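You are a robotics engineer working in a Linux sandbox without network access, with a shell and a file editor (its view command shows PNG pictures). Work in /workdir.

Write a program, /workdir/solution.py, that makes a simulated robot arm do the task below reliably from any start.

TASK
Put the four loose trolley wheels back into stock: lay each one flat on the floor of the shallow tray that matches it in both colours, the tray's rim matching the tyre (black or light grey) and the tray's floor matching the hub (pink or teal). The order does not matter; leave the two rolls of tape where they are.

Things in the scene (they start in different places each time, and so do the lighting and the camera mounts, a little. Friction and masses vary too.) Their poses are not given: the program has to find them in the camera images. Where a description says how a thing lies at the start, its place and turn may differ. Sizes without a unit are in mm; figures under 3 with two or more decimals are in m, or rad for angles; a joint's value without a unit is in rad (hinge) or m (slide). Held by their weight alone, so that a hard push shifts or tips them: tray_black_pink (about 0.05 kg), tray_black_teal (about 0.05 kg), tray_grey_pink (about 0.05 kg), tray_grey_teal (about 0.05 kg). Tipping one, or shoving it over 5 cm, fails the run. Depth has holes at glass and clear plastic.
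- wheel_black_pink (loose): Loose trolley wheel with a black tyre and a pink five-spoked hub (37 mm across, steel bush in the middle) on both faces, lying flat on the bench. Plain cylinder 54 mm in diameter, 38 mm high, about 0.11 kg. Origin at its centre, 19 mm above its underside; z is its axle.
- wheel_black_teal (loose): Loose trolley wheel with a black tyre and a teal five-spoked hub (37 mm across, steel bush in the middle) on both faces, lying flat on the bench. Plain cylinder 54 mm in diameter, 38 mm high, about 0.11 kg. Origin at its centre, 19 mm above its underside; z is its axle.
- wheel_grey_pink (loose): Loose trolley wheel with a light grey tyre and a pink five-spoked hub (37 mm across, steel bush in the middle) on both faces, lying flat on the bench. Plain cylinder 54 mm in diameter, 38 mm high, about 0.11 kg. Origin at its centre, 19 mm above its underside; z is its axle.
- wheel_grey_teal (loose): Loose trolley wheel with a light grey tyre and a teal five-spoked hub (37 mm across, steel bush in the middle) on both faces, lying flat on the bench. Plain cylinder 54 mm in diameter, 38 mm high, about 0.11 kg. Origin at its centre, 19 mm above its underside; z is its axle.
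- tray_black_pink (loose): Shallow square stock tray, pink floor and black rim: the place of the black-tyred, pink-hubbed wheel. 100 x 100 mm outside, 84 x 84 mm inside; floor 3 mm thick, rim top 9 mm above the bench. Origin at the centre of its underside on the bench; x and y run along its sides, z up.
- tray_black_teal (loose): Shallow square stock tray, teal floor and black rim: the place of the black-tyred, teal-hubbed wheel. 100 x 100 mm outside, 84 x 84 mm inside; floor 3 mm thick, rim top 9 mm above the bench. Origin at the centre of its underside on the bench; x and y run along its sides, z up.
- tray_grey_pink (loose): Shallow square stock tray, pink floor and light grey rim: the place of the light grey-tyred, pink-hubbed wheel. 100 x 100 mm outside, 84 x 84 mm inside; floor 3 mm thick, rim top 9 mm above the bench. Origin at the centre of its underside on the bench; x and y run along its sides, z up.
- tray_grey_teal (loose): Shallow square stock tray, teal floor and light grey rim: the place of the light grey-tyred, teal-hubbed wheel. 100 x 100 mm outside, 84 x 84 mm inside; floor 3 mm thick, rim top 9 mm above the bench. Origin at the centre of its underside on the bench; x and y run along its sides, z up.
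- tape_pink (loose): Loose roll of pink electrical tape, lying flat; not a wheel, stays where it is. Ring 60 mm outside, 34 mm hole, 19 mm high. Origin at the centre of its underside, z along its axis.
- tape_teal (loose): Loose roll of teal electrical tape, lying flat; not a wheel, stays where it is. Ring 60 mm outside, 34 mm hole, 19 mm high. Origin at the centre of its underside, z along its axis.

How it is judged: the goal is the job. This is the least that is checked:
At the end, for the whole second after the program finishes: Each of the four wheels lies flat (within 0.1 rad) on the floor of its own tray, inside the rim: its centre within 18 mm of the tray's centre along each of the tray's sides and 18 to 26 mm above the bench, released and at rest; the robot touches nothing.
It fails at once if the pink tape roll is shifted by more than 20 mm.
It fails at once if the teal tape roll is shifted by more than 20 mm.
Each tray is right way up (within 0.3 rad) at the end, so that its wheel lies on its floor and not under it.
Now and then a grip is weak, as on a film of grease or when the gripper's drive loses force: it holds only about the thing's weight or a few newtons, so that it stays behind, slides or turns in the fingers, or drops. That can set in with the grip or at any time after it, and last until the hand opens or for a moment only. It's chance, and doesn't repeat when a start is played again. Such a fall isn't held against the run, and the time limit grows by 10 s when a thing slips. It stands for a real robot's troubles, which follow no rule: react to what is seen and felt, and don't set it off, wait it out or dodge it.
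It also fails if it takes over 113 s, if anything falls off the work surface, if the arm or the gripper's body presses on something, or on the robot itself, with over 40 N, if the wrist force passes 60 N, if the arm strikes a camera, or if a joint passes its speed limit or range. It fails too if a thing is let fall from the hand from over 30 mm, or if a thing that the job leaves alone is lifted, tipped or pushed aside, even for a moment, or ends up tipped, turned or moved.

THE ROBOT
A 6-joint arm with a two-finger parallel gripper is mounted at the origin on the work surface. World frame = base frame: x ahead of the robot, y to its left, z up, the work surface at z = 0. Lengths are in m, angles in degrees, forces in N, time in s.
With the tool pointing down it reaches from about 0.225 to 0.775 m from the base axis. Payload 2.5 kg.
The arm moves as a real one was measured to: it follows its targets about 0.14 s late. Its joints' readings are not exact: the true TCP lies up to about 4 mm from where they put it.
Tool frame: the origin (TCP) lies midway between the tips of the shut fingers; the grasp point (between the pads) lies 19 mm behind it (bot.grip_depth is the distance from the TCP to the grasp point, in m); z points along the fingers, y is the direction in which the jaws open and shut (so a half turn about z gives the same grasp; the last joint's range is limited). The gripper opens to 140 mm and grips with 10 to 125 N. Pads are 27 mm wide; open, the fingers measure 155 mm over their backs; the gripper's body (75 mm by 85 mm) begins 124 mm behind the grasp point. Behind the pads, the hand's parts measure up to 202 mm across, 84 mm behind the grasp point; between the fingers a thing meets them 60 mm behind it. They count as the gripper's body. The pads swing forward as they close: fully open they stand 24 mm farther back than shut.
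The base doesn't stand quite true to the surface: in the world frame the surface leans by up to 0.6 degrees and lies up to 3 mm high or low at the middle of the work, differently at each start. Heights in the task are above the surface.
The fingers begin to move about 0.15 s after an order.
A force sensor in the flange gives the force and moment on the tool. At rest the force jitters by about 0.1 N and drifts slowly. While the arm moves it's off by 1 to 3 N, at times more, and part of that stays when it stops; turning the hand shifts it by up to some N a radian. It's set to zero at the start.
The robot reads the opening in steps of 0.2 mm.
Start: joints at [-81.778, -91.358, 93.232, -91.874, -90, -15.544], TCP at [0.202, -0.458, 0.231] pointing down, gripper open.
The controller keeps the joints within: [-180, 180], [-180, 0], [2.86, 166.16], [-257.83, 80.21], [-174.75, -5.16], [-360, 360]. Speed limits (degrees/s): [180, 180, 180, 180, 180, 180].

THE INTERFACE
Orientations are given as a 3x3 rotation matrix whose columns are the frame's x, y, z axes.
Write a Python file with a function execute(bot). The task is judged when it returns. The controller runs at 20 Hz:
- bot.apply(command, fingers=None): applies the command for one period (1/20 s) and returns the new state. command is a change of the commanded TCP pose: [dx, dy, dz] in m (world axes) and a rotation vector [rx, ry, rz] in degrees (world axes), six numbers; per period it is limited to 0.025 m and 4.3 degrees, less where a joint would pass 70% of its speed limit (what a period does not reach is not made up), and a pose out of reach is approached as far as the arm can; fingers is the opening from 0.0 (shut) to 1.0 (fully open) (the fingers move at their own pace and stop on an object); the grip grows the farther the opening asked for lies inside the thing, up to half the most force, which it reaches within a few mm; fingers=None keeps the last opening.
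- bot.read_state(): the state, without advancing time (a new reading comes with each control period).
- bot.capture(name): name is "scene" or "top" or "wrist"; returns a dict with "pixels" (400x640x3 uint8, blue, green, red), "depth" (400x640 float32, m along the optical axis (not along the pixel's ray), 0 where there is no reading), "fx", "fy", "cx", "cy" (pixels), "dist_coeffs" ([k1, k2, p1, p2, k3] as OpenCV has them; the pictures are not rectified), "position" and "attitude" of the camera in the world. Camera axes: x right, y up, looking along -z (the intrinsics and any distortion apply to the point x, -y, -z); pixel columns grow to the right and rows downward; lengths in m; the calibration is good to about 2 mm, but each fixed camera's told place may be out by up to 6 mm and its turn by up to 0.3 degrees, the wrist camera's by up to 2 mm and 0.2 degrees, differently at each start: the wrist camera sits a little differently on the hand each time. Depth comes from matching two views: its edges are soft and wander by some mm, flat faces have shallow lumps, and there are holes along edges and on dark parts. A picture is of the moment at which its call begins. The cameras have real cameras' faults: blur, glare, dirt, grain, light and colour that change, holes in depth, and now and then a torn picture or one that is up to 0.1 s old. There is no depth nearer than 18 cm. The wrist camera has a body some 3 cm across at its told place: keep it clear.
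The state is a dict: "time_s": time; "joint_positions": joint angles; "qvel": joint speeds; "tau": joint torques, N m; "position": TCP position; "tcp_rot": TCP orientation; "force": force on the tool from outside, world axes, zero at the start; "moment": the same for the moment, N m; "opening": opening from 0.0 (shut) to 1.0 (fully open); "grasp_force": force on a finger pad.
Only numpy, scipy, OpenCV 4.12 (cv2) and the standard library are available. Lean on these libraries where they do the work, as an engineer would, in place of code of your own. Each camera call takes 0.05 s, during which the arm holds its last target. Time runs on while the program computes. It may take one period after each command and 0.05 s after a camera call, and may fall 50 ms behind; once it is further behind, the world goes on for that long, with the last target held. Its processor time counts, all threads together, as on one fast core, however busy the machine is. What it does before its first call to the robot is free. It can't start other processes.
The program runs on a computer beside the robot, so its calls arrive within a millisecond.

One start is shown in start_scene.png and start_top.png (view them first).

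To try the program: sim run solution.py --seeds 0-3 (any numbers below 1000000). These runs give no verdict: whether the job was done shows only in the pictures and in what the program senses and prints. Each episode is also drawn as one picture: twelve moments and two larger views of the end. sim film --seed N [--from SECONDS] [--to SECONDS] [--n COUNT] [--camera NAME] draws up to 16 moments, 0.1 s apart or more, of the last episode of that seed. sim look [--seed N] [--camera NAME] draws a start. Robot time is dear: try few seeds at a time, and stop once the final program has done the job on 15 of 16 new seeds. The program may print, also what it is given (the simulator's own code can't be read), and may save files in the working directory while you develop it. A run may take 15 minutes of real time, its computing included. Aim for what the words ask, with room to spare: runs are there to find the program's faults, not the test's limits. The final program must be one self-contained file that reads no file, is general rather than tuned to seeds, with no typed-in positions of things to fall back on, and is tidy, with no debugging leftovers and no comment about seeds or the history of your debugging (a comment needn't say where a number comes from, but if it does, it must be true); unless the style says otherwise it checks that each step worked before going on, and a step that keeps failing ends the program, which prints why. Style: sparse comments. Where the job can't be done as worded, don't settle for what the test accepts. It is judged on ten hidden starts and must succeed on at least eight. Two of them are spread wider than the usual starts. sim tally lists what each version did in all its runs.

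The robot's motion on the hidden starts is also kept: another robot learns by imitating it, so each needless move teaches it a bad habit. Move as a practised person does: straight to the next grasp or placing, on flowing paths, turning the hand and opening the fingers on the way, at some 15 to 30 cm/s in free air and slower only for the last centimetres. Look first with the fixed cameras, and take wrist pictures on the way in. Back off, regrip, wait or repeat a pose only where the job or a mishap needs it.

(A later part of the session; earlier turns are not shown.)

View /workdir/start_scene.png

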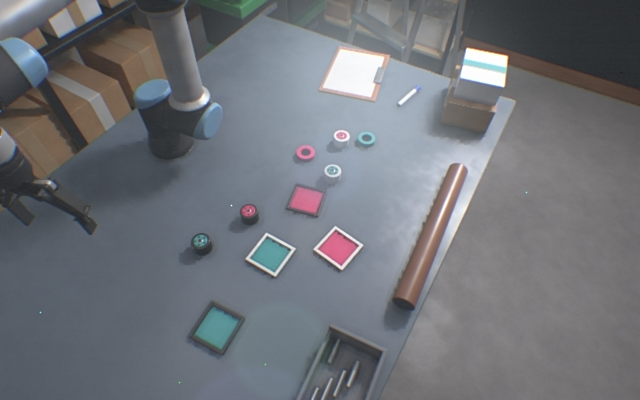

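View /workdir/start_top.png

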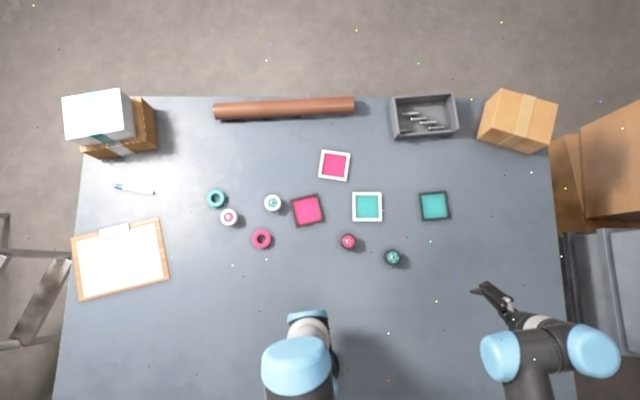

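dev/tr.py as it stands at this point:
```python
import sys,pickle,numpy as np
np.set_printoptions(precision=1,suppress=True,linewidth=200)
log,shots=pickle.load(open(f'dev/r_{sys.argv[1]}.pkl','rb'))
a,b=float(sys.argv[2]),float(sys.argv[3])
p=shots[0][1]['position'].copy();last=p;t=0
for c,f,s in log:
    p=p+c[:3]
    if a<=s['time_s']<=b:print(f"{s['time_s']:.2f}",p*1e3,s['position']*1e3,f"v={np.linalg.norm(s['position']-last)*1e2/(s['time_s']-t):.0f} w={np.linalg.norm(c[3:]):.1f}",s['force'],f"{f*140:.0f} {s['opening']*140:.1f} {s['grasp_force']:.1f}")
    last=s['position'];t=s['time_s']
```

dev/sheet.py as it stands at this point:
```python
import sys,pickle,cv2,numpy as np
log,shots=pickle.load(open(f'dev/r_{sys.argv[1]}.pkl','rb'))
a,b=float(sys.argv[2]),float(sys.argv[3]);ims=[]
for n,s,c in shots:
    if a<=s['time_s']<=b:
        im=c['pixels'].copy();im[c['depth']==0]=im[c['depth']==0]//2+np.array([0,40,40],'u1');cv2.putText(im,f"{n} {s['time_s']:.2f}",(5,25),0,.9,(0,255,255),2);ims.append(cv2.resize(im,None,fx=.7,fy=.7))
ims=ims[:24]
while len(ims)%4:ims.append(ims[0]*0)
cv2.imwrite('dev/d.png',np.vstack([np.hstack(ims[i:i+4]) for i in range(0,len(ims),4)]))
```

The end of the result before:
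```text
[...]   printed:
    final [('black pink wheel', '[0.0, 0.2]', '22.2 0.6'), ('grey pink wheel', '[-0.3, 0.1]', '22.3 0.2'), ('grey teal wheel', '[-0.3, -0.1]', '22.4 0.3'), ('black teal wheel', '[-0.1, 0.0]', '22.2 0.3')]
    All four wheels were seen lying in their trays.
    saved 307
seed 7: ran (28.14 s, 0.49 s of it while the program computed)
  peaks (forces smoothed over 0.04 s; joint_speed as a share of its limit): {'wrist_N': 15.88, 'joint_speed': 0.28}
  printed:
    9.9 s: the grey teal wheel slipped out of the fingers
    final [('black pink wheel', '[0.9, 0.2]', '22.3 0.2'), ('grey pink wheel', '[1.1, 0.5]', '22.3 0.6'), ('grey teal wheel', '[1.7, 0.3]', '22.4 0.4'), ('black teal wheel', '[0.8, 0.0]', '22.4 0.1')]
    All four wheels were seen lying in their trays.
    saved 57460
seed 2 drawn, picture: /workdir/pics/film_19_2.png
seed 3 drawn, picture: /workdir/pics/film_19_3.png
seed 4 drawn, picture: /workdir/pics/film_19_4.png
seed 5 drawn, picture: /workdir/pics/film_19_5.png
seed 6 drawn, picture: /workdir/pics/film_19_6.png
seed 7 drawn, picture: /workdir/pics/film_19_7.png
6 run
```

```bash
cd /workdir; awk '$1>6.5&&$1<14' dev/l_25052.txt; python3 dev/tr.py 25052 7.3 12; awk '$1>7&&$1<18' dev/l_57460.txt;python3 dev/tr.py 57460 9 13.5; python3 dev/sheet.py 57460 9 16; grep -h -E 'None|False' dev/l_*; grep -h tray dev/l_* | awk '{print $NF}' | sort -n | head -20 | xargs
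```

View /workdir/dev/d.png

```text
6.61 spot_wheel 6ms black pink wheel [500.7, 297.8, 22.2] d=[-0.5, -0.4] tilt 0.2
6.61 check_laid 18ms True
6.96 spot_wheel 4ms grey teal wheel None
7.16 spot_wheel 4ms grey teal wheel [549.8, 412.4, 19.4] d=[2.9, 0.9] tilt 1.3
7.91 pick 84ms grey teal wheel open 53.1 F 14 err [0.0, 0.0, 0.3] room 47
8.76 find_below 39ms True [544.7, 407.9] h 19.4 tilt 0.5
9.06 spot_wheel 5ms grey teal wheel [545.4, 408.5, 19.3] d=[0.7, 0.6] tilt 0.2
9.81 pick 40ms grey teal wheel open 53.1 F 14 err [0.1, 0.0, 0.4] room 42
10.71 find_below 47ms True [543.2, 406.5] h 19.2 tilt 0.2
11.01 spot_wheel 8ms grey teal wheel [543.3, 406.7, 19.3] d=[0.2, 0.2] tilt 0.2
11.76 pick 41ms grey teal wheel open 53.1 F 14 err [0.1, 0.0, 0.4] room 40
12.66 spot_held 4ms [0.1, 0.0, -5.4] tilt 0.6
12.91 spot_held 8ms [0.2, 0.0, -5.5] tilt 1.1
13.16 spot_held 4ms [-0.1, 0.0, -5.3] tilt 0.6
7.31 [549.2 412.2  48.7] [543.8 401.9  74.3] v=19 w=0.0 [-0.6  0.   2.3] 82 81.9 0.0
7.36 [549.4 412.3  41. ] [546.3 406.7  64.8] v=22 w=0.0 [0.5 1.1 0.7] 82 81.9 0.0
7.41 [549.6 412.3  34.2] [547.6 409.4  55.1] v=20 w=0.0 [ 0.1 -0.4  0.2] 82 81.9 0.0
7.46 [549.7 412.4  28.5] [548.5 410.9  46.5] v=17 w=0.0 [ 0.6 -0.6 -0.2] 82 81.9 0.0
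7.51 [549.7 412.4  23.9] [549.  411.6  39.1] v=15 w=0.0 [ 0.2  0.1 -0.2] 82 81.9 0.0
7.56 [549.8 412.4  20.5] [549.3 412.   32.9] v=13 w=0.0 [ 0.1 -0.4  0.1] 82 81.9 0.0
7.61 [549.8 412.4  18.7] [549.4 412.2  27.7] v=10 w=0.0 [-0.  -0.9 -0.4] 82 81.9 0.0
7.66 [549.8 412.4  18.2] [549.5 412.2  23.7] v=8 w=0.0 [-0.2 -0.4 -0.4] 52 81.9 0.0
7.71 [549.8 412.4  18.2] [549.6 412.3  21. ] v=5 w=0.0 [-0.4 -1.  -0.3] 52 81.9 0.0
7.76 [549.8 412.4  18.2] [549.6 412.3  19.5] v=3 w=0.0 [-0.  -0.3 -0.1] 52 81.9 0.0
7.81 [549.8 412.4  18.2] [549.6 412.3  18.7] v=2 w=0.0 [-0.3 -0.1  0.1] 52 72.0 0.0
7.86 [549.8 412.4  18.2] [549.7 412.4  18.4] v=1 w=0.0 [-0.2 -0.4 -0.3] 52 59.7 0.0
7.91 [549.8 412.4  18.2] [549.8 412.4  18.4] v=0 w=0.0 [-0.3 -1.1  2. ] 52 53.1 13.7
7.96 [549.8 412.4  20.2] [549.9 412.5  18.5] v=0 w=0.0 [-1.2 -0.6  2.2] 52 53.1 15.7
8.01 [549.8 412.4  24.2] [549.7 412.4  18.7] v=1 w=0.0 [-0.2 -0.1 -1.8] 52 53.1 15.7
8.06 [549.8 412.4  30.2] [549.5 412.3  20.1] v=3 w=0.0 [ 0.   0.1 -2.3] 52 53.1 15.7
8.11 [549.8 412.2  38.2] [549.5 412.2  23.2] v=6 w=0.0 [ 0.4 -0.1 -2.6] 52 53.1 15.0
8.16 [549.4 410.5  48. ] [549.5 412.1  28.1] v=10 w=0.0 [ 0.2 -0.3 -2.4] 52 52.9 13.2
8.21 [548.7 405.9  58. ] [549.4 411.7  34.9] v=14 w=0.0 [ 0.   0.4 -2.1] 52 52.9 10.5
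8.26 [547.4 398.5  66.8] [549.3 410.   43.3] v=17 w=0.0 [ 0.5  1.9 -1. ] 52 52.5 0.0
8.31 [546.4 393.1  75.2] [548.7 406.5  52.3] v=19 w=0.0 [ 0.2  0.9 -0.2] 82 52.5 0.0
8.36 [545.8 389.6  83.4] [548.  401.6  61.2] v=20 w=0.0 [ 0.8 -0.1 -0.2] 82 52.5 0.0
8.41 [545.6 388.   91.3] [547.2 396.8  69.9] v=20 w=0.0 [ 0.2 -0.2 -1.2] 82 52.5 0.0
8.46 [545.6 388.   97.1] [546.6 393.   78.3] v=18 w=0.0 [ 0.1 -0.3 -0.7] 82 62.5 0.0
8.51 [545.6 388.  101.8] [546.3 390.6  86. ] v=16 w=0.0 [-0.5 -0.9  0.3] 82 74.8 0.0
8.56 [545.6 388.  105.2] [546.1 389.3  92.6] v=13 w=0.0 [ 0.9  0.5 -0.2] 82 81.7 0.0
8.61 [545.6 388.  107. ] [546.  388.7  98. ] v=11 w=0.0 [ 0.1 -0.3  0.7] 82 81.9 0.0
8.66 [545.6 388.  107.5] [545.9 388.4 102. ] v=8 w=0.0 [-0.3 -0.   0.3] 82 81.9 0.0
8.76 [545.6 388.  107.5] [545.8 388.1 106.2] v=4 w=0.0 [ 0.  -0.6  0.2] 82 81.9 0.0
8.86 [545.5 389.7 106.5] [545.6 388.1 107.3] v=1 w=0.0 [-0.7 -0.7 -0.3] 82 81.9 0.0
8.91 [545.3 393.  104.3] [545.6 388.5 107.2] v=1 w=0.0 [-0.5 -1.4 -0.1] 82 81.9 0.0
8.96 [545.1 398.1 101.1] [545.6 389.8 106.4] v=3 w=0.0 [-0.5 -1.2  0.8] 82 81.9 0.0
9.01 [544.9 402.6  94.8] [545.6 392.5 104.8] v=6 w=0.0 [-0.5 -1.4  0.8] 82 81.9 0.0
9.06 [544.8 405.3  85.3] [545.5 396.2 101.7] v=10 w=0.0 [-0.2 -0.5  1.6] 82 81.9 0.0
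9.16 [545.2 408.   63.5] [544.9 402.5  90.9] v=12 w=0.0 [-0.9 -0.2  1.8] 82 81.9 0.0
9.21 [545.2 408.3  54.1] [545.6 404.9  83.4] v=16 w=0.0 [-0.4 -0.1  2.8] 82 81.9 0.0
9.26 [545.3 408.4  45.7] [545.6 406.5  72.3] v=22 w=0.0 [-0.3 -0.2  0. ] 82 81.9 0.0
9.31 [545.3 408.4  38.3] [545.3 407.4  61.5] v=22 w=0.0 [-0.3 -0.1 -0. ] 82 81.9 0.0
9.36 [545.4 408.5  31.9] [545.3 407.9  51.9] v=19 w=0.0 [0.4 0.5 0.1] 82 81.9 0.0
9.41 [545.4 408.5  26.6] [545.3 408.2  43.7] v=16 w=0.0 [-0.1 -0.2 -1. ] 82 81.9 0.0
9.46 [545.4 408.5  22.3] [545.3 408.3  36.7] v=14 w=0.0 [-0.4  0.2 -0.3] 82 81.9 0.0
9.51 [545.4 408.5  19.4] [545.3 408.4  30.8] v=12 w=0.0 [-0.3 -0.8 -0.2] 82 81.9 0.0
9.56 [545.4 408.5  18.4] [545.2 408.4  25.9] v=10 w=0.0 [-0.1 -0.4 -0.1] 52 81.9 0.0
9.61 [545.4 408.5  18. ] [545.2 408.4  22.4] v=7 w=0.0 [ 0.  -0.2  0.8] 52 81.9 0.0
9.66 [545.4 408.5  18. ] [545.2 408.4  20.2] v=4 w=0.0 [ 0.1 -0.4  0.5] 52 81.9 0.0
9.71 [545.4 408.5  18. ] [545.2 408.4  19. ] v=2 w=0.0 [ 0.3  0.  -0. ] 52 72.0 0.0
9.76 [545.4 408.5  18. ] [545.3 408.4  18.5] v=1 w=0.0 [ 0.1 -0.2  0.3] 52 59.7 0.0
9.81 [545.4 408.5  18. ] [545.5 408.5  18.4] v=0 w=0.0 [-2.4 -1.   5.1] 52 53.1 13.8
9.86 [545.4 408.5  20. ] [545.5 408.6  18.5] v=0 w=0.0 [-0.5 -0.4  4. ] 52 53.1 15.7
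9.91 [545.4 408.5  24. ] [545.4 408.5  18.7] v=1 w=0.0 [ 0.3  0.1 -2.1] 52 53.1 15.6
9.96 [545.4 408.5  30. ] [545.1 408.3  20. ] v=3 w=0.0 [-0.1 -0.  -2.8] 52 53.1 15.6
10.01 [545.4 408.3  38. ] [545.1 408.3  23. ] v=6 w=0.0 [ 0.2 -0.4 -2.5] 52 53.1 15.0
10.06 [545.1 406.5  47.8] [545.1 408.2  27.9] v=10 w=0.0 [-0.  -0.8 -1.8] 52 52.9 13.2
10.11 [544.4 401.9  57.9] [545.  407.7  34.8] v=14 w=0.0 [ 0.9  0.8 -2.1] 52 52.9 10.6
10.16 [543.2 394.6  66.6] [544.9 406.1  43.1] v=17 w=0.0 [-0.1  1.1 -0.8] 52 52.5 0.0
10.21 [542.3 389.1  75.1] [544.4 402.5  52.1] v=19 w=0.0 [ 0.1  0.4 -0.2] 82 52.5 0.0
10.26 [541.8 385.6  83.3] [543.8 397.7  61.1] v=20 w=0.0 [-0.2 -1.3 -0.6] 82 52.5 0.0
10.31 [541.5 384.   91.2] [543.1 392.9  69.7] v=20 w=0.0 [-0.3 -0.5  0. ] 82 52.5 0.0
10.36 [541.5 384.   97. ] [542.5 389.   78.1] v=18 w=0.0 [-0.5 -0.9  0. ] 82 62.5 0.0
10.41 [541.5 384.  101.7] [542.2 386.6  85.8] v=16 w=0.0 [-0.7 -0.5  0.4] 82 74.8 0.0
10.46 [541.5 384.  105.1] [542.  385.3  92.5] v=13 w=0.0 [-0.4 -0.1  0.3] 82 81.7 0.0
10.51 [541.5 384.  107. ] [541.9 384.7  97.8] v=11 w=0.0 [-0.4 -0.2  0.3] 82 81.9 0.0
10.56 [541.5 384.  107.5] [541.8 384.4 101.9] v=8 w=0.0 [-0.3 -0.9  0.7] 82 81.9 0.0
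10.66 [541.5 384.  107.5] [541.7 384.1 106.2] v=4 w=0.0 [ 0.  -0.7 -0.2] 82 81.9 0.0
10.81 [541.6 385.7 106.6] [541.5 384.1 107.4] v=1 w=0.0 [ 0.1 -0.6  0. ] 82 81.9 0.0
10.86 [541.9 389.2 104.6] [541.6 384.5 107.3] v=1 w=0.0 [-0.  -0.8  0.1] 82 81.9 0.0
10.91 [542.3 394.5 101.7] [541.8 385.9 106.6] v=3 w=0.0 [-0.9 -1.7  0.3] 82 81.9 0.0
10.96 [542.7 399.9  96.1] [542.  388.7 105.1] v=6 w=0.0 [ 0.  -1.2  1.1] 82 81.9 0.0
11.01 [542.9 403.2  87. ] [542.4 392.7 102.3] v=10 w=0.0 [-0.1 -1.   1.4] 82 81.9 0.0
11.11 [543.2 406.2  65.1] [542.8 399.9  92.4] v=12 w=0.0 [-0.2  0.1  1.1] 82 81.9 0.0
11.16 [543.3 406.6  55.6] [543.5 402.6  84.9] v=16 w=0.0 [1.  0.  3.1] 82 81.9 0.0
11.21 [543.3 406.7  47. ] [543.6 404.5  73.9] v=22 w=0.0 [ 0.4 -0.3 -0.3] 82 81.9 0.0
11.26 [543.3 406.7  39.5] [543.4 405.5  63. ] v=22 w=0.0 [-0.8  0.6 -0.7] 82 81.9 0.0
11.31 [543.3 406.7  32.9] [543.3 406.1  53.3] v=19 w=0.0 [ 0.1  0.6 -0.7] 82 81.9 0.0
11.36 [543.3 406.7  27.4] [543.3 406.4  45. ] v=17 w=0.0 [ 0.2 -0.  -0.6] 82 81.9 0.0
11.41 [543.3 406.7  23. ] [543.3 406.6  37.8] v=14 w=0.0 [0.2 0.  0.1] 82 81.9 0.0
11.46 [543.3 406.7  19.8] [543.3 406.6  31.7] v=12 w=0.0 [-0.7 -0.6 -0. ] 82 81.9 0.0
11.51 [543.3 406.7  18.6] [543.2 406.6  26.7] v=10 w=0.0 [-0.2 -0.3 -0.6] 52 81.9 0.0
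11.56 [543.3 406.7  18. ] [543.2 406.6  22.9] v=7 w=0.0 [ 0.  -0.2 -0.4] 52 81.9 0.0
11.61 [543.3 406.7  18. ] [543.2 406.6  20.6] v=5 w=0.0 [0.6 0.2 0.3] 52 81.9 0.0
11.66 [543.3 406.7  18. ] [543.2 406.6  19.2] v=3 w=0.0 [-0.3 -0.4  0.3] 52 72.0 0.0
11.71 [543.3 406.7  18. ] [543.2 406.7  18.6] v=1 w=0.0 [-0.3 -0.3  0.3] 52 59.7 0.0
11.76 [543.3 406.7  18. ] [543.4 406.7  18.5] v=0 w=0.0 [-0.6 -0.6  4. ] 52 53.1 13.7
11.81 [543.3 406.7  20. ] [543.5 406.8  18.5] v=0 w=0.0 [-1.7 -1.3  3.9] 52 53.1 15.7
11.86 [543.3 406.7  24. ] [543.3 406.7  18.8] v=1 w=0.0 [-0.9 -0.7 -2. ] 52 53.1 15.6
11.91 [543.3 406.7  30. ] [543.1 406.6  20. ] v=3 w=0.0 [-0.2 -1.  -2.7] 52 53.1 15.6
11.96 [543.3 406.6  38. ] [543.  406.5  23. ] v=6 w=0.0 [-0.3 -0.1 -2.6] 52 53.1 15.6
7.49 carry 118ms True gap [-0.1, 0.0, -0.0] push [-2.3  0.6 11.4]
8.04 spot_wheel 8ms grey pink wheel [461.5, 78.5, 22.3] d=[1.2, 0.5] tilt 0.6
8.04 check_laid 15ms True
8.34 spot_wheel 8ms grey teal wheel [644.5, 136.1, 19.4] d=[3.5, 1.5] tilt 0.2
8.59 spot_wheel 4ms grey teal wheel [644.9, 136.0, 19.4] d=[0.5, -0.1] tilt 0.6
8.79 spot_wheel 8ms grey teal wheel [645.3, 134.6, 19.4] d=[0.8, -1.4] tilt 0.9
9.54 pick 110ms grey teal wheel open 53.1 F 14 err [0.1, 0.0, 0.3] room 74
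10.39 find_below 35ms True [641.1, 133.3] h 19.3 tilt 0.2
10.69 spot_wheel 8ms grey teal wheel [640.4, 133.0, 19.4] d=[-0.7, -0.3] tilt 0.4
11.44 pick 51ms grey teal wheel open 53.1 F 14 err [0.1, -0.0, 0.4] room 75
12.19 spot_held 4ms [0.3, -0.0, -5.5] tilt 0.6
12.44 spot_held 4ms [0.3, -0.0, -5.5] tilt 0.4
12.69 spot_held 4ms [0.2, -0.0, -5.6] tilt 0.5
13.59 carry 125ms True gap [0.2, -0.1, 0.1] push [-1.8  0.6 13.3]
14.14 spot_wheel 8ms grey teal wheel [534.0, -67.5, 22.4] d=[1.4, 0.4] tilt 0.4
14.14 check_laid 16ms True
14.39 spot_wheel 8ms black pink wheel [679.2, 25.7, 19.4] d=[4.2, 2.3] tilt 0.4
14.64 spot_wheel 8ms black pink wheel [679.4, 24.8, 19.7] d=[0.3, -0.9] tilt 2.8
14.84 spot_wheel 8ms black pink wheel [679.5, 24.6, 19.4] d=[0.3, -0.2] tilt 1.5
15.59 pick 119ms black pink wheel open 53.1 F 14 err [0.0, -0.0, 0.2] room 92
16.79 spot_held 4ms [1.1, -0.0, -5.5] tilt 0.1
17.09 spot_held 4ms [0.9, -0.0, -5.8] tilt 0.4
17.34 spot_held 3ms [1.2, -0.0, -5.5] tilt 0.6
9.04 [644.9 136.   37.7] [640.3 134.5  59. ] v=21 w=0.0 [1.  0.6 0.3] 82 81.9 0.0
9.09 [644.9 136.   31.6] [642.5 135.3  50.3] v=18 w=0.0 [ 0.7  0.2 -0.8] 82 81.9 0.0
9.14 [644.9 136.   26.6] [643.7 135.6  42.6] v=15 w=0.0 [ 1.2  0.2 -0.1] 82 81.9 0.0
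9.19 [644.9 136.   22.7] [644.3 135.8  36. ] v=13 w=0.0 [ 0.7  0.5 -0.4] 82 81.9 0.0
9.24 [644.9 136.   20.2] [644.5 135.9  30.5] v=11 w=0.0 [-0.  -0.3 -0.5] 82 81.9 0.0
9.29 [644.9 136.   19.3] [644.6 136.   26.1] v=9 w=0.0 [-0.1 -0.2 -0.8] 52 81.9 0.0
9.34 [644.9 136.   19.3] [644.7 136.   22.9] v=6 w=0.0 [ 0.2 -0.2 -0.7] 52 81.9 0.0
9.39 [644.9 136.   19.3] [644.7 136.   21. ] v=4 w=0.0 [-0.4  0.3 -0.4] 52 81.9 0.0
9.44 [644.9 136.   19.3] [644.8 136.   20.1] v=2 w=0.0 [-0.5 -0.4  0.1] 52 72.0 0.0
9.49 [644.9 136.   19.3] [644.8 136.   19.6] v=1 w=0.0 [0.  0.2 0.8] 52 59.7 0.0
9.54 [644.9 136.   19.3] [645.  136.   19.6] v=0 w=0.0 [-0.6  0.3  3.6] 52 53.1 13.5
9.59 [644.9 136.   21.3] [645.1 136.   19.7] v=0 w=0.0 [-0.7  0.6  2.9] 52 53.1 15.5
9.64 [644.9 136.   25.3] [644.9 136.   19.9] v=1 w=0.0 [-0.1  0.6 -1.1] 52 53.1 15.4
9.69 [644.9 136.   31.3] [644.6 136.   21.3] v=3 w=0.0 [-0.4  0.1 -1.9] 52 53.1 15.5
9.74 [644.8 135.8  39.3] [644.6 136.   24.3] v=6 w=0.0 [-0.7 -0.2 -2.6] 52 53.1 14.6
9.79 [643.6 133.8  49. ] [644.5 135.9  29.3] v=10 w=0.0 [-0.   0.5 -2.5] 52 52.9 12.9
9.84 [641.  129.3  57.8] [644.3 135.4  36. ] v=14 w=0.0 [ 0.4  0.8 -1.7] 52 52.9 10.1
9.89 [636.8 122.2  65.5] [643.4 133.6  44.1] v=17 w=0.0 [ 0.7  1.5 -0.7] 52 52.5 0.0
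9.94 [633.8 117.   73.1] [641.4 130.   52.4] v=19 w=0.0 [0.6 0.6 0.2] 82 52.5 0.0
9.99 [631.8 113.7  80.7] [638.7 125.2  60.5] v=20 w=0.0 [ 0.5  0.5 -0.2] 82 52.5 0.0
10.04 [631.  112.2  88.3] [636.  120.6  68.4] v=19 w=0.0 [-0.3  0.  -0.5] 82 52.5 0.0
10.09 [631.  112.2  94.3] [633.9 116.9  76.1] v=18 w=0.0 [-0.6 -0.7 -0.5] 82 62.5 0.0
10.14 [631.  112.2  99.2] [632.6 114.6  83.4] v=16 w=0.0 [-0.7 -0.2 -0.2] 82 74.8 0.0
10.19 [631.  112.2 102.9] [632.  113.4  89.9] v=13 w=0.0 [-0.7 -0.4 -0.1] 82 81.7 0.0
10.24 [631.  112.2 105.1] [631.6 112.8  95.3] v=11 w=0.0 [0.2 0.2 0.2] 82 81.9 0.0
10.29 [631.  112.2 105.8] [631.4 112.5  99.6] v=9 w=0.0 [-0.2  0.7  0.5] 82 81.9 0.0
10.39 [631.  112.2 105.8] [631.2 112.3 104.3] v=5 w=0.0 [-0.7 -0.2  0.3] 82 81.9 0.0
10.49 [631.8 113.9 105. ] [631.1 112.3 105.5] v=1 w=0.0 [-0.3  0.3 -0.3] 82 81.9 0.0
10.54 [633.3 117.2 103.3] [631.3 112.7 105.5] v=1 w=0.0 [-0.7 -0.4  0.3] 82 81.9 0.0
10.59 [635.7 122.1 100.8] [631.9 114.  104.9] v=3 w=0.0 [-0.1 -0.4  0.6] 82 81.9 0.0
10.64 [638.1 127.1  95.6] [633.3 116.6 103.6] v=6 w=0.0 [-0.8 -0.8  1.4] 82 81.9 0.0
10.69 [639.6 130.1  87.1] [635.1 120.2 101.1] v=10 w=0.0 [-1.  -0.1  1.8] 82 81.9 0.0
10.79 [640.5 132.7  65.7] [638.2 127.   92. ] v=12 w=0.0 [-0.5  0.2  1.7] 82 81.9 0.0
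10.84 [640.5 133.   56.2] [639.8 129.2  84.8] v=15 w=0.0 [-0.5  0.3  3.8] 82 81.9 0.0
10.89 [640.5 133.   47.7] [640.3 131.   74.1] v=22 w=0.0 [-0.4  1.   0.1] 82 81.9 0.0
10.94 [640.5 133.   40.1] [640.4 132.   63.4] v=22 w=0.0 [ 0.2 -0.1 -0.8] 82 81.9 0.0
10.99 [640.5 133.   33.6] [640.4 132.5  53.9] v=19 w=0.0 [ 1.   0.7 -0.4] 82 81.9 0.0
11.04 [640.4 133.   28.2] [640.4 132.8  45.6] v=17 w=0.0 [-0.4  0.8 -0.4] 82 81.9 0.0
11.09 [640.4 133.   23.9] [640.4 132.9  38.5] v=14 w=0.0 [ 0.3 -0.1 -1. ] 82 81.9 0.0
11.14 [640.4 133.   20.7] [640.4 133.   32.5] v=12 w=0.0 [ 0.   0.3 -1.2] 82 81.9 0.0
11.19 [640.4 133.   19.6] [640.3 133.   27.5] v=10 w=0.0 [-0.3  0.7 -0.2] 52 81.9 0.0
11.24 [640.4 133.   19.1] [640.2 133.   23.8] v=7 w=0.0 [-0.  -0.2 -0.3] 52 81.9 0.0
11.29 [640.4 133.   19.1] [640.3 133.   21.6] v=5 w=0.0 [ 0.1 -0.6 -0.2] 52 81.9 0.0
11.34 [640.4 133.   19.1] [640.3 133.   20.2] v=3 w=0.0 [ 0.7 -0.5  0.2] 52 72.0 0.0
11.39 [640.4 133.   19.1] [640.3 133.   19.6] v=1 w=0.0 [ 0.8 -0.1 -0.2] 52 59.7 0.0
11.44 [640.4 133.   19.1] [640.5 133.   19.5] v=0 w=0.0 [ 1.  -0.7  3.8] 52 53.1 13.5
11.49 [640.4 133.   21.1] [640.6 133.   19.6] v=0 w=0.0 [-0.2 -0.4  4.1] 52 53.1 15.5
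11.54 [640.4 133.   25.1] [640.4 133.   19.8] v=1 w=0.0 [ 0.4 -0.6 -2.1] 52 53.1 15.5
11.59 [640.4 133.   31.1] [640.1 133.   21.1] v=3 w=0.0 [ 0.  -0.8 -2.3] 52 53.1 15.5
11.64 [640.3 132.8  39.1] [640.1 133.   24.1] v=6 w=0.0 [ 0.2  0.4 -1.7] 52 53.1 15.5
11.69 [639.2 130.8  48.8] [640.  132.8  29. ] v=10 w=0.0 [-0.3  0.5 -2.5] 52 53.1 15.5
11.74 [636.6 126.3  57.6] [639.7 132.3  35.8] v=14 w=0.0 [-0.1  0.  -2.2] 52 53.1 15.5
11.79 [632.5 119.1  65.3] [638.8 130.6  43.8] v=17 w=0.0 [ 0.3  0.8 -3. ] 52 53.1 15.5
11.84 [626.8 109.3  71.7] [636.9 126.9  52.1] v=19 w=0.0 [ 0.9  1.2 -1.4] 52 53.1 15.5
11.89 [620.8  98.7  76.1] [633.6 121.   59.8] v=21 w=0.0 [ 0.   2.6 -1.2] 52 53.1 15.5
11.94 [614.5  87.8  79.2] [629.2 113.   66.6] v=23 w=0.0 [ 1.2  1.4 -0.5] 52 53.1 15.5
11.99 [608.1  76.7  81.4] [623.9 103.6  72.1] v=24 w=0.0 [ 1.1  1.4 -0.7] 52 53.1 15.5
12.04 [601.7  65.5  82.8] [618.1  93.4  76.2] v=25 w=0.0 [ 0.4  1.6 -1.4] 52 53.1 15.5
12.09 [595.2  54.2  83.6] [612.1  82.6  79.1] v=25 w=0.0 [ 0.2  1.  -0.5] 52 53.1 15.5
12.14 [588.8  42.9  84. ] [605.7  71.6  81.2] v=26 w=0.0 [-0.4  0.9 -0.8] 52 53.1 15.5
12.19 [582.3  31.7  84. ] [599.3  60.5  82.5] v=26 w=0.0 [ 0.8  0.7 -0.4] 52 53.1 15.5
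12.29 [573.6   9.3  83.9] [587.9  40.6  83.7] v=23 w=0.0 [ 0.1  1.5 -1.7] 52 53.1 15.5
12.34 [567.5  -3.5  83. ] [583.1  30.6  83.9] v=22 w=0.0 [ 0.2  2.7 -1. ] 52 53.1 15.5
12.39 [561.6 -14.8  81.5] [577.5  17.7  83.7] v=28 w=0.0 [-0.1  1.1 -0.8] 52 53.1 15.5
12.44 [555.6 -26.   79.1] [571.5   4.8  83. ] v=28 w=0.0 [-0.9 -0.5 -1.2] 52 53.1 15.5
12.54 [544.6 -45.7  71. ] [560.8 -16.5  80.4] v=24 w=0.0 [ 0.1  1.  -1.5] 52 53.1 15.5
12.59 [539.1 -55.3  64.4] [555.9 -26.2  77.9] v=22 w=0.0 [ 0.9  1.1 -0.9] 52 53.1 15.5
12.64 [536.  -60.9  58.1] [549.7 -37.6  73.3] v=27 w=0.0 [ 0.1 -0.  -0.8] 52 53.1 15.5
12.69 [534.1 -64.3  52.1] [544.1 -47.5  67.6] v=25 w=0.0 [-1.4 -0.7 -0.7] 52 53.1 15.5
12.79 [532.6 -67.1  42.4] [536.8 -59.5  56.8] v=18 w=0.0 [-0.9 -0.8 -1.4] 52 53.1 15.5
12.84 [532.3 -67.5  38.6] [535.3 -62.7  52.2] v=12 w=0.0 [-0.1  0.4  0. ] 52 53.1 15.5
12.89 [532.3 -67.6  35.4] [533.9 -64.9  46.7] v=12 w=0.0 [-0.6 -0.4 -0.6] 52 53.1 15.5
12.94 [532.3 -67.6  32.7] [533.  -66.2  41.9] v=10 w=0.0 [-1.1 -0.2 -1.2] 52 53.1 15.5
12.99 [532.3 -67.6  30.4] [532.6 -66.9  38. ] v=8 w=0.0 [-0.1  0.2 -1.5] 52 53.1 15.5
13.04 [532.3 -67.6  28.4] [532.3 -67.2  34.8] v=6 w=0.0 [-0.1 -0.2 -1.2] 52 53.1 15.5
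13.09 [532.3 -67.6  26.8] [532.3 -67.4  32.1] v=5 w=0.0 [-0.6  0.1 -0.4] 52 53.1 15.5
13.14 [532.3 -67.6  25.3] [532.2 -67.5  29.9] v=4 w=0.0 [-0.4 -0.1 -1.1] 52 53.1 15.5
13.19 [532.3 -67.6  24.1] [532.2 -67.5  28. ] v=4 w=0.0 [ 0.3 -0.4 -1.3] 52 53.1 15.5
13.24 [532.3 -67.6  23. ] [532.2 -67.5  26.3] v=3 w=0.0 [ 0.1 -0.  -0.9] 52 53.1 15.5
13.29 [532.3 -67.6  22. ] [532.2 -67.5  24.9] v=3 w=0.0 [ 0.6 -0.2 -0.7] 52 53.1 15.5
13.34 [532.3 -67.6  21.2] [532.2 -67.6  23.7] v=2 w=0.0 [ 0.  -0.5 -1.1] 52 53.1 15.5
13.39 [532.3 -67.6  20.5] [532.2 -67.6  22.6] v=2 w=0.0 [-0.3 -0.4 -1. ] 52 53.1 15.5
13.44 [532.3 -67.6  19.8] [532.2 -67.6  21.7] v=2 w=0.0 [ 0.1 -0.2 -0.7] 52 53.1 15.5
13.49 [532.3 -67.6  19.2] [532.2 -67.6  20.9] v=2 w=0.0 [ 0.3 -0.  -0.4] 52 53.1 15.5
5.99 spot_wheel 4ms grey teal wheel None
10.94 spot_wheel 4ms black teal wheel None
15.09 spot_wheel 4ms black pink wheel None
15.34 spot_wheel 2ms black pink wheel None
6.96 spot_wheel 4ms grey teal wheel None
19.86 spot_wheel 4ms grey pink wheel None
11.15 spot_wheel 4ms black teal wheel None
11.35 spot_wheel 4ms black teal wheel None
3.84 spot_wheel 4ms grey pink wheel None
20.54 spot_wheel 4ms black teal wheel None
1.31 spot_wheel 4ms grey teal wheel None
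5.96 spot_wheel 8ms black teal wheel None
10.06 spot_wheel 2ms grey pink wheel None
10.26 spot_wheel 4ms grey pink wheel None
13.71 spot_wheel 4ms black pink wheel None
0.66 0.70 0.71 0.74 0.76 0.76 0.76 0.77 0.77 0.78 0.78 0.78 0.79 0.79 0.79 0.80 0.80 0.80 0.80 0.81
```

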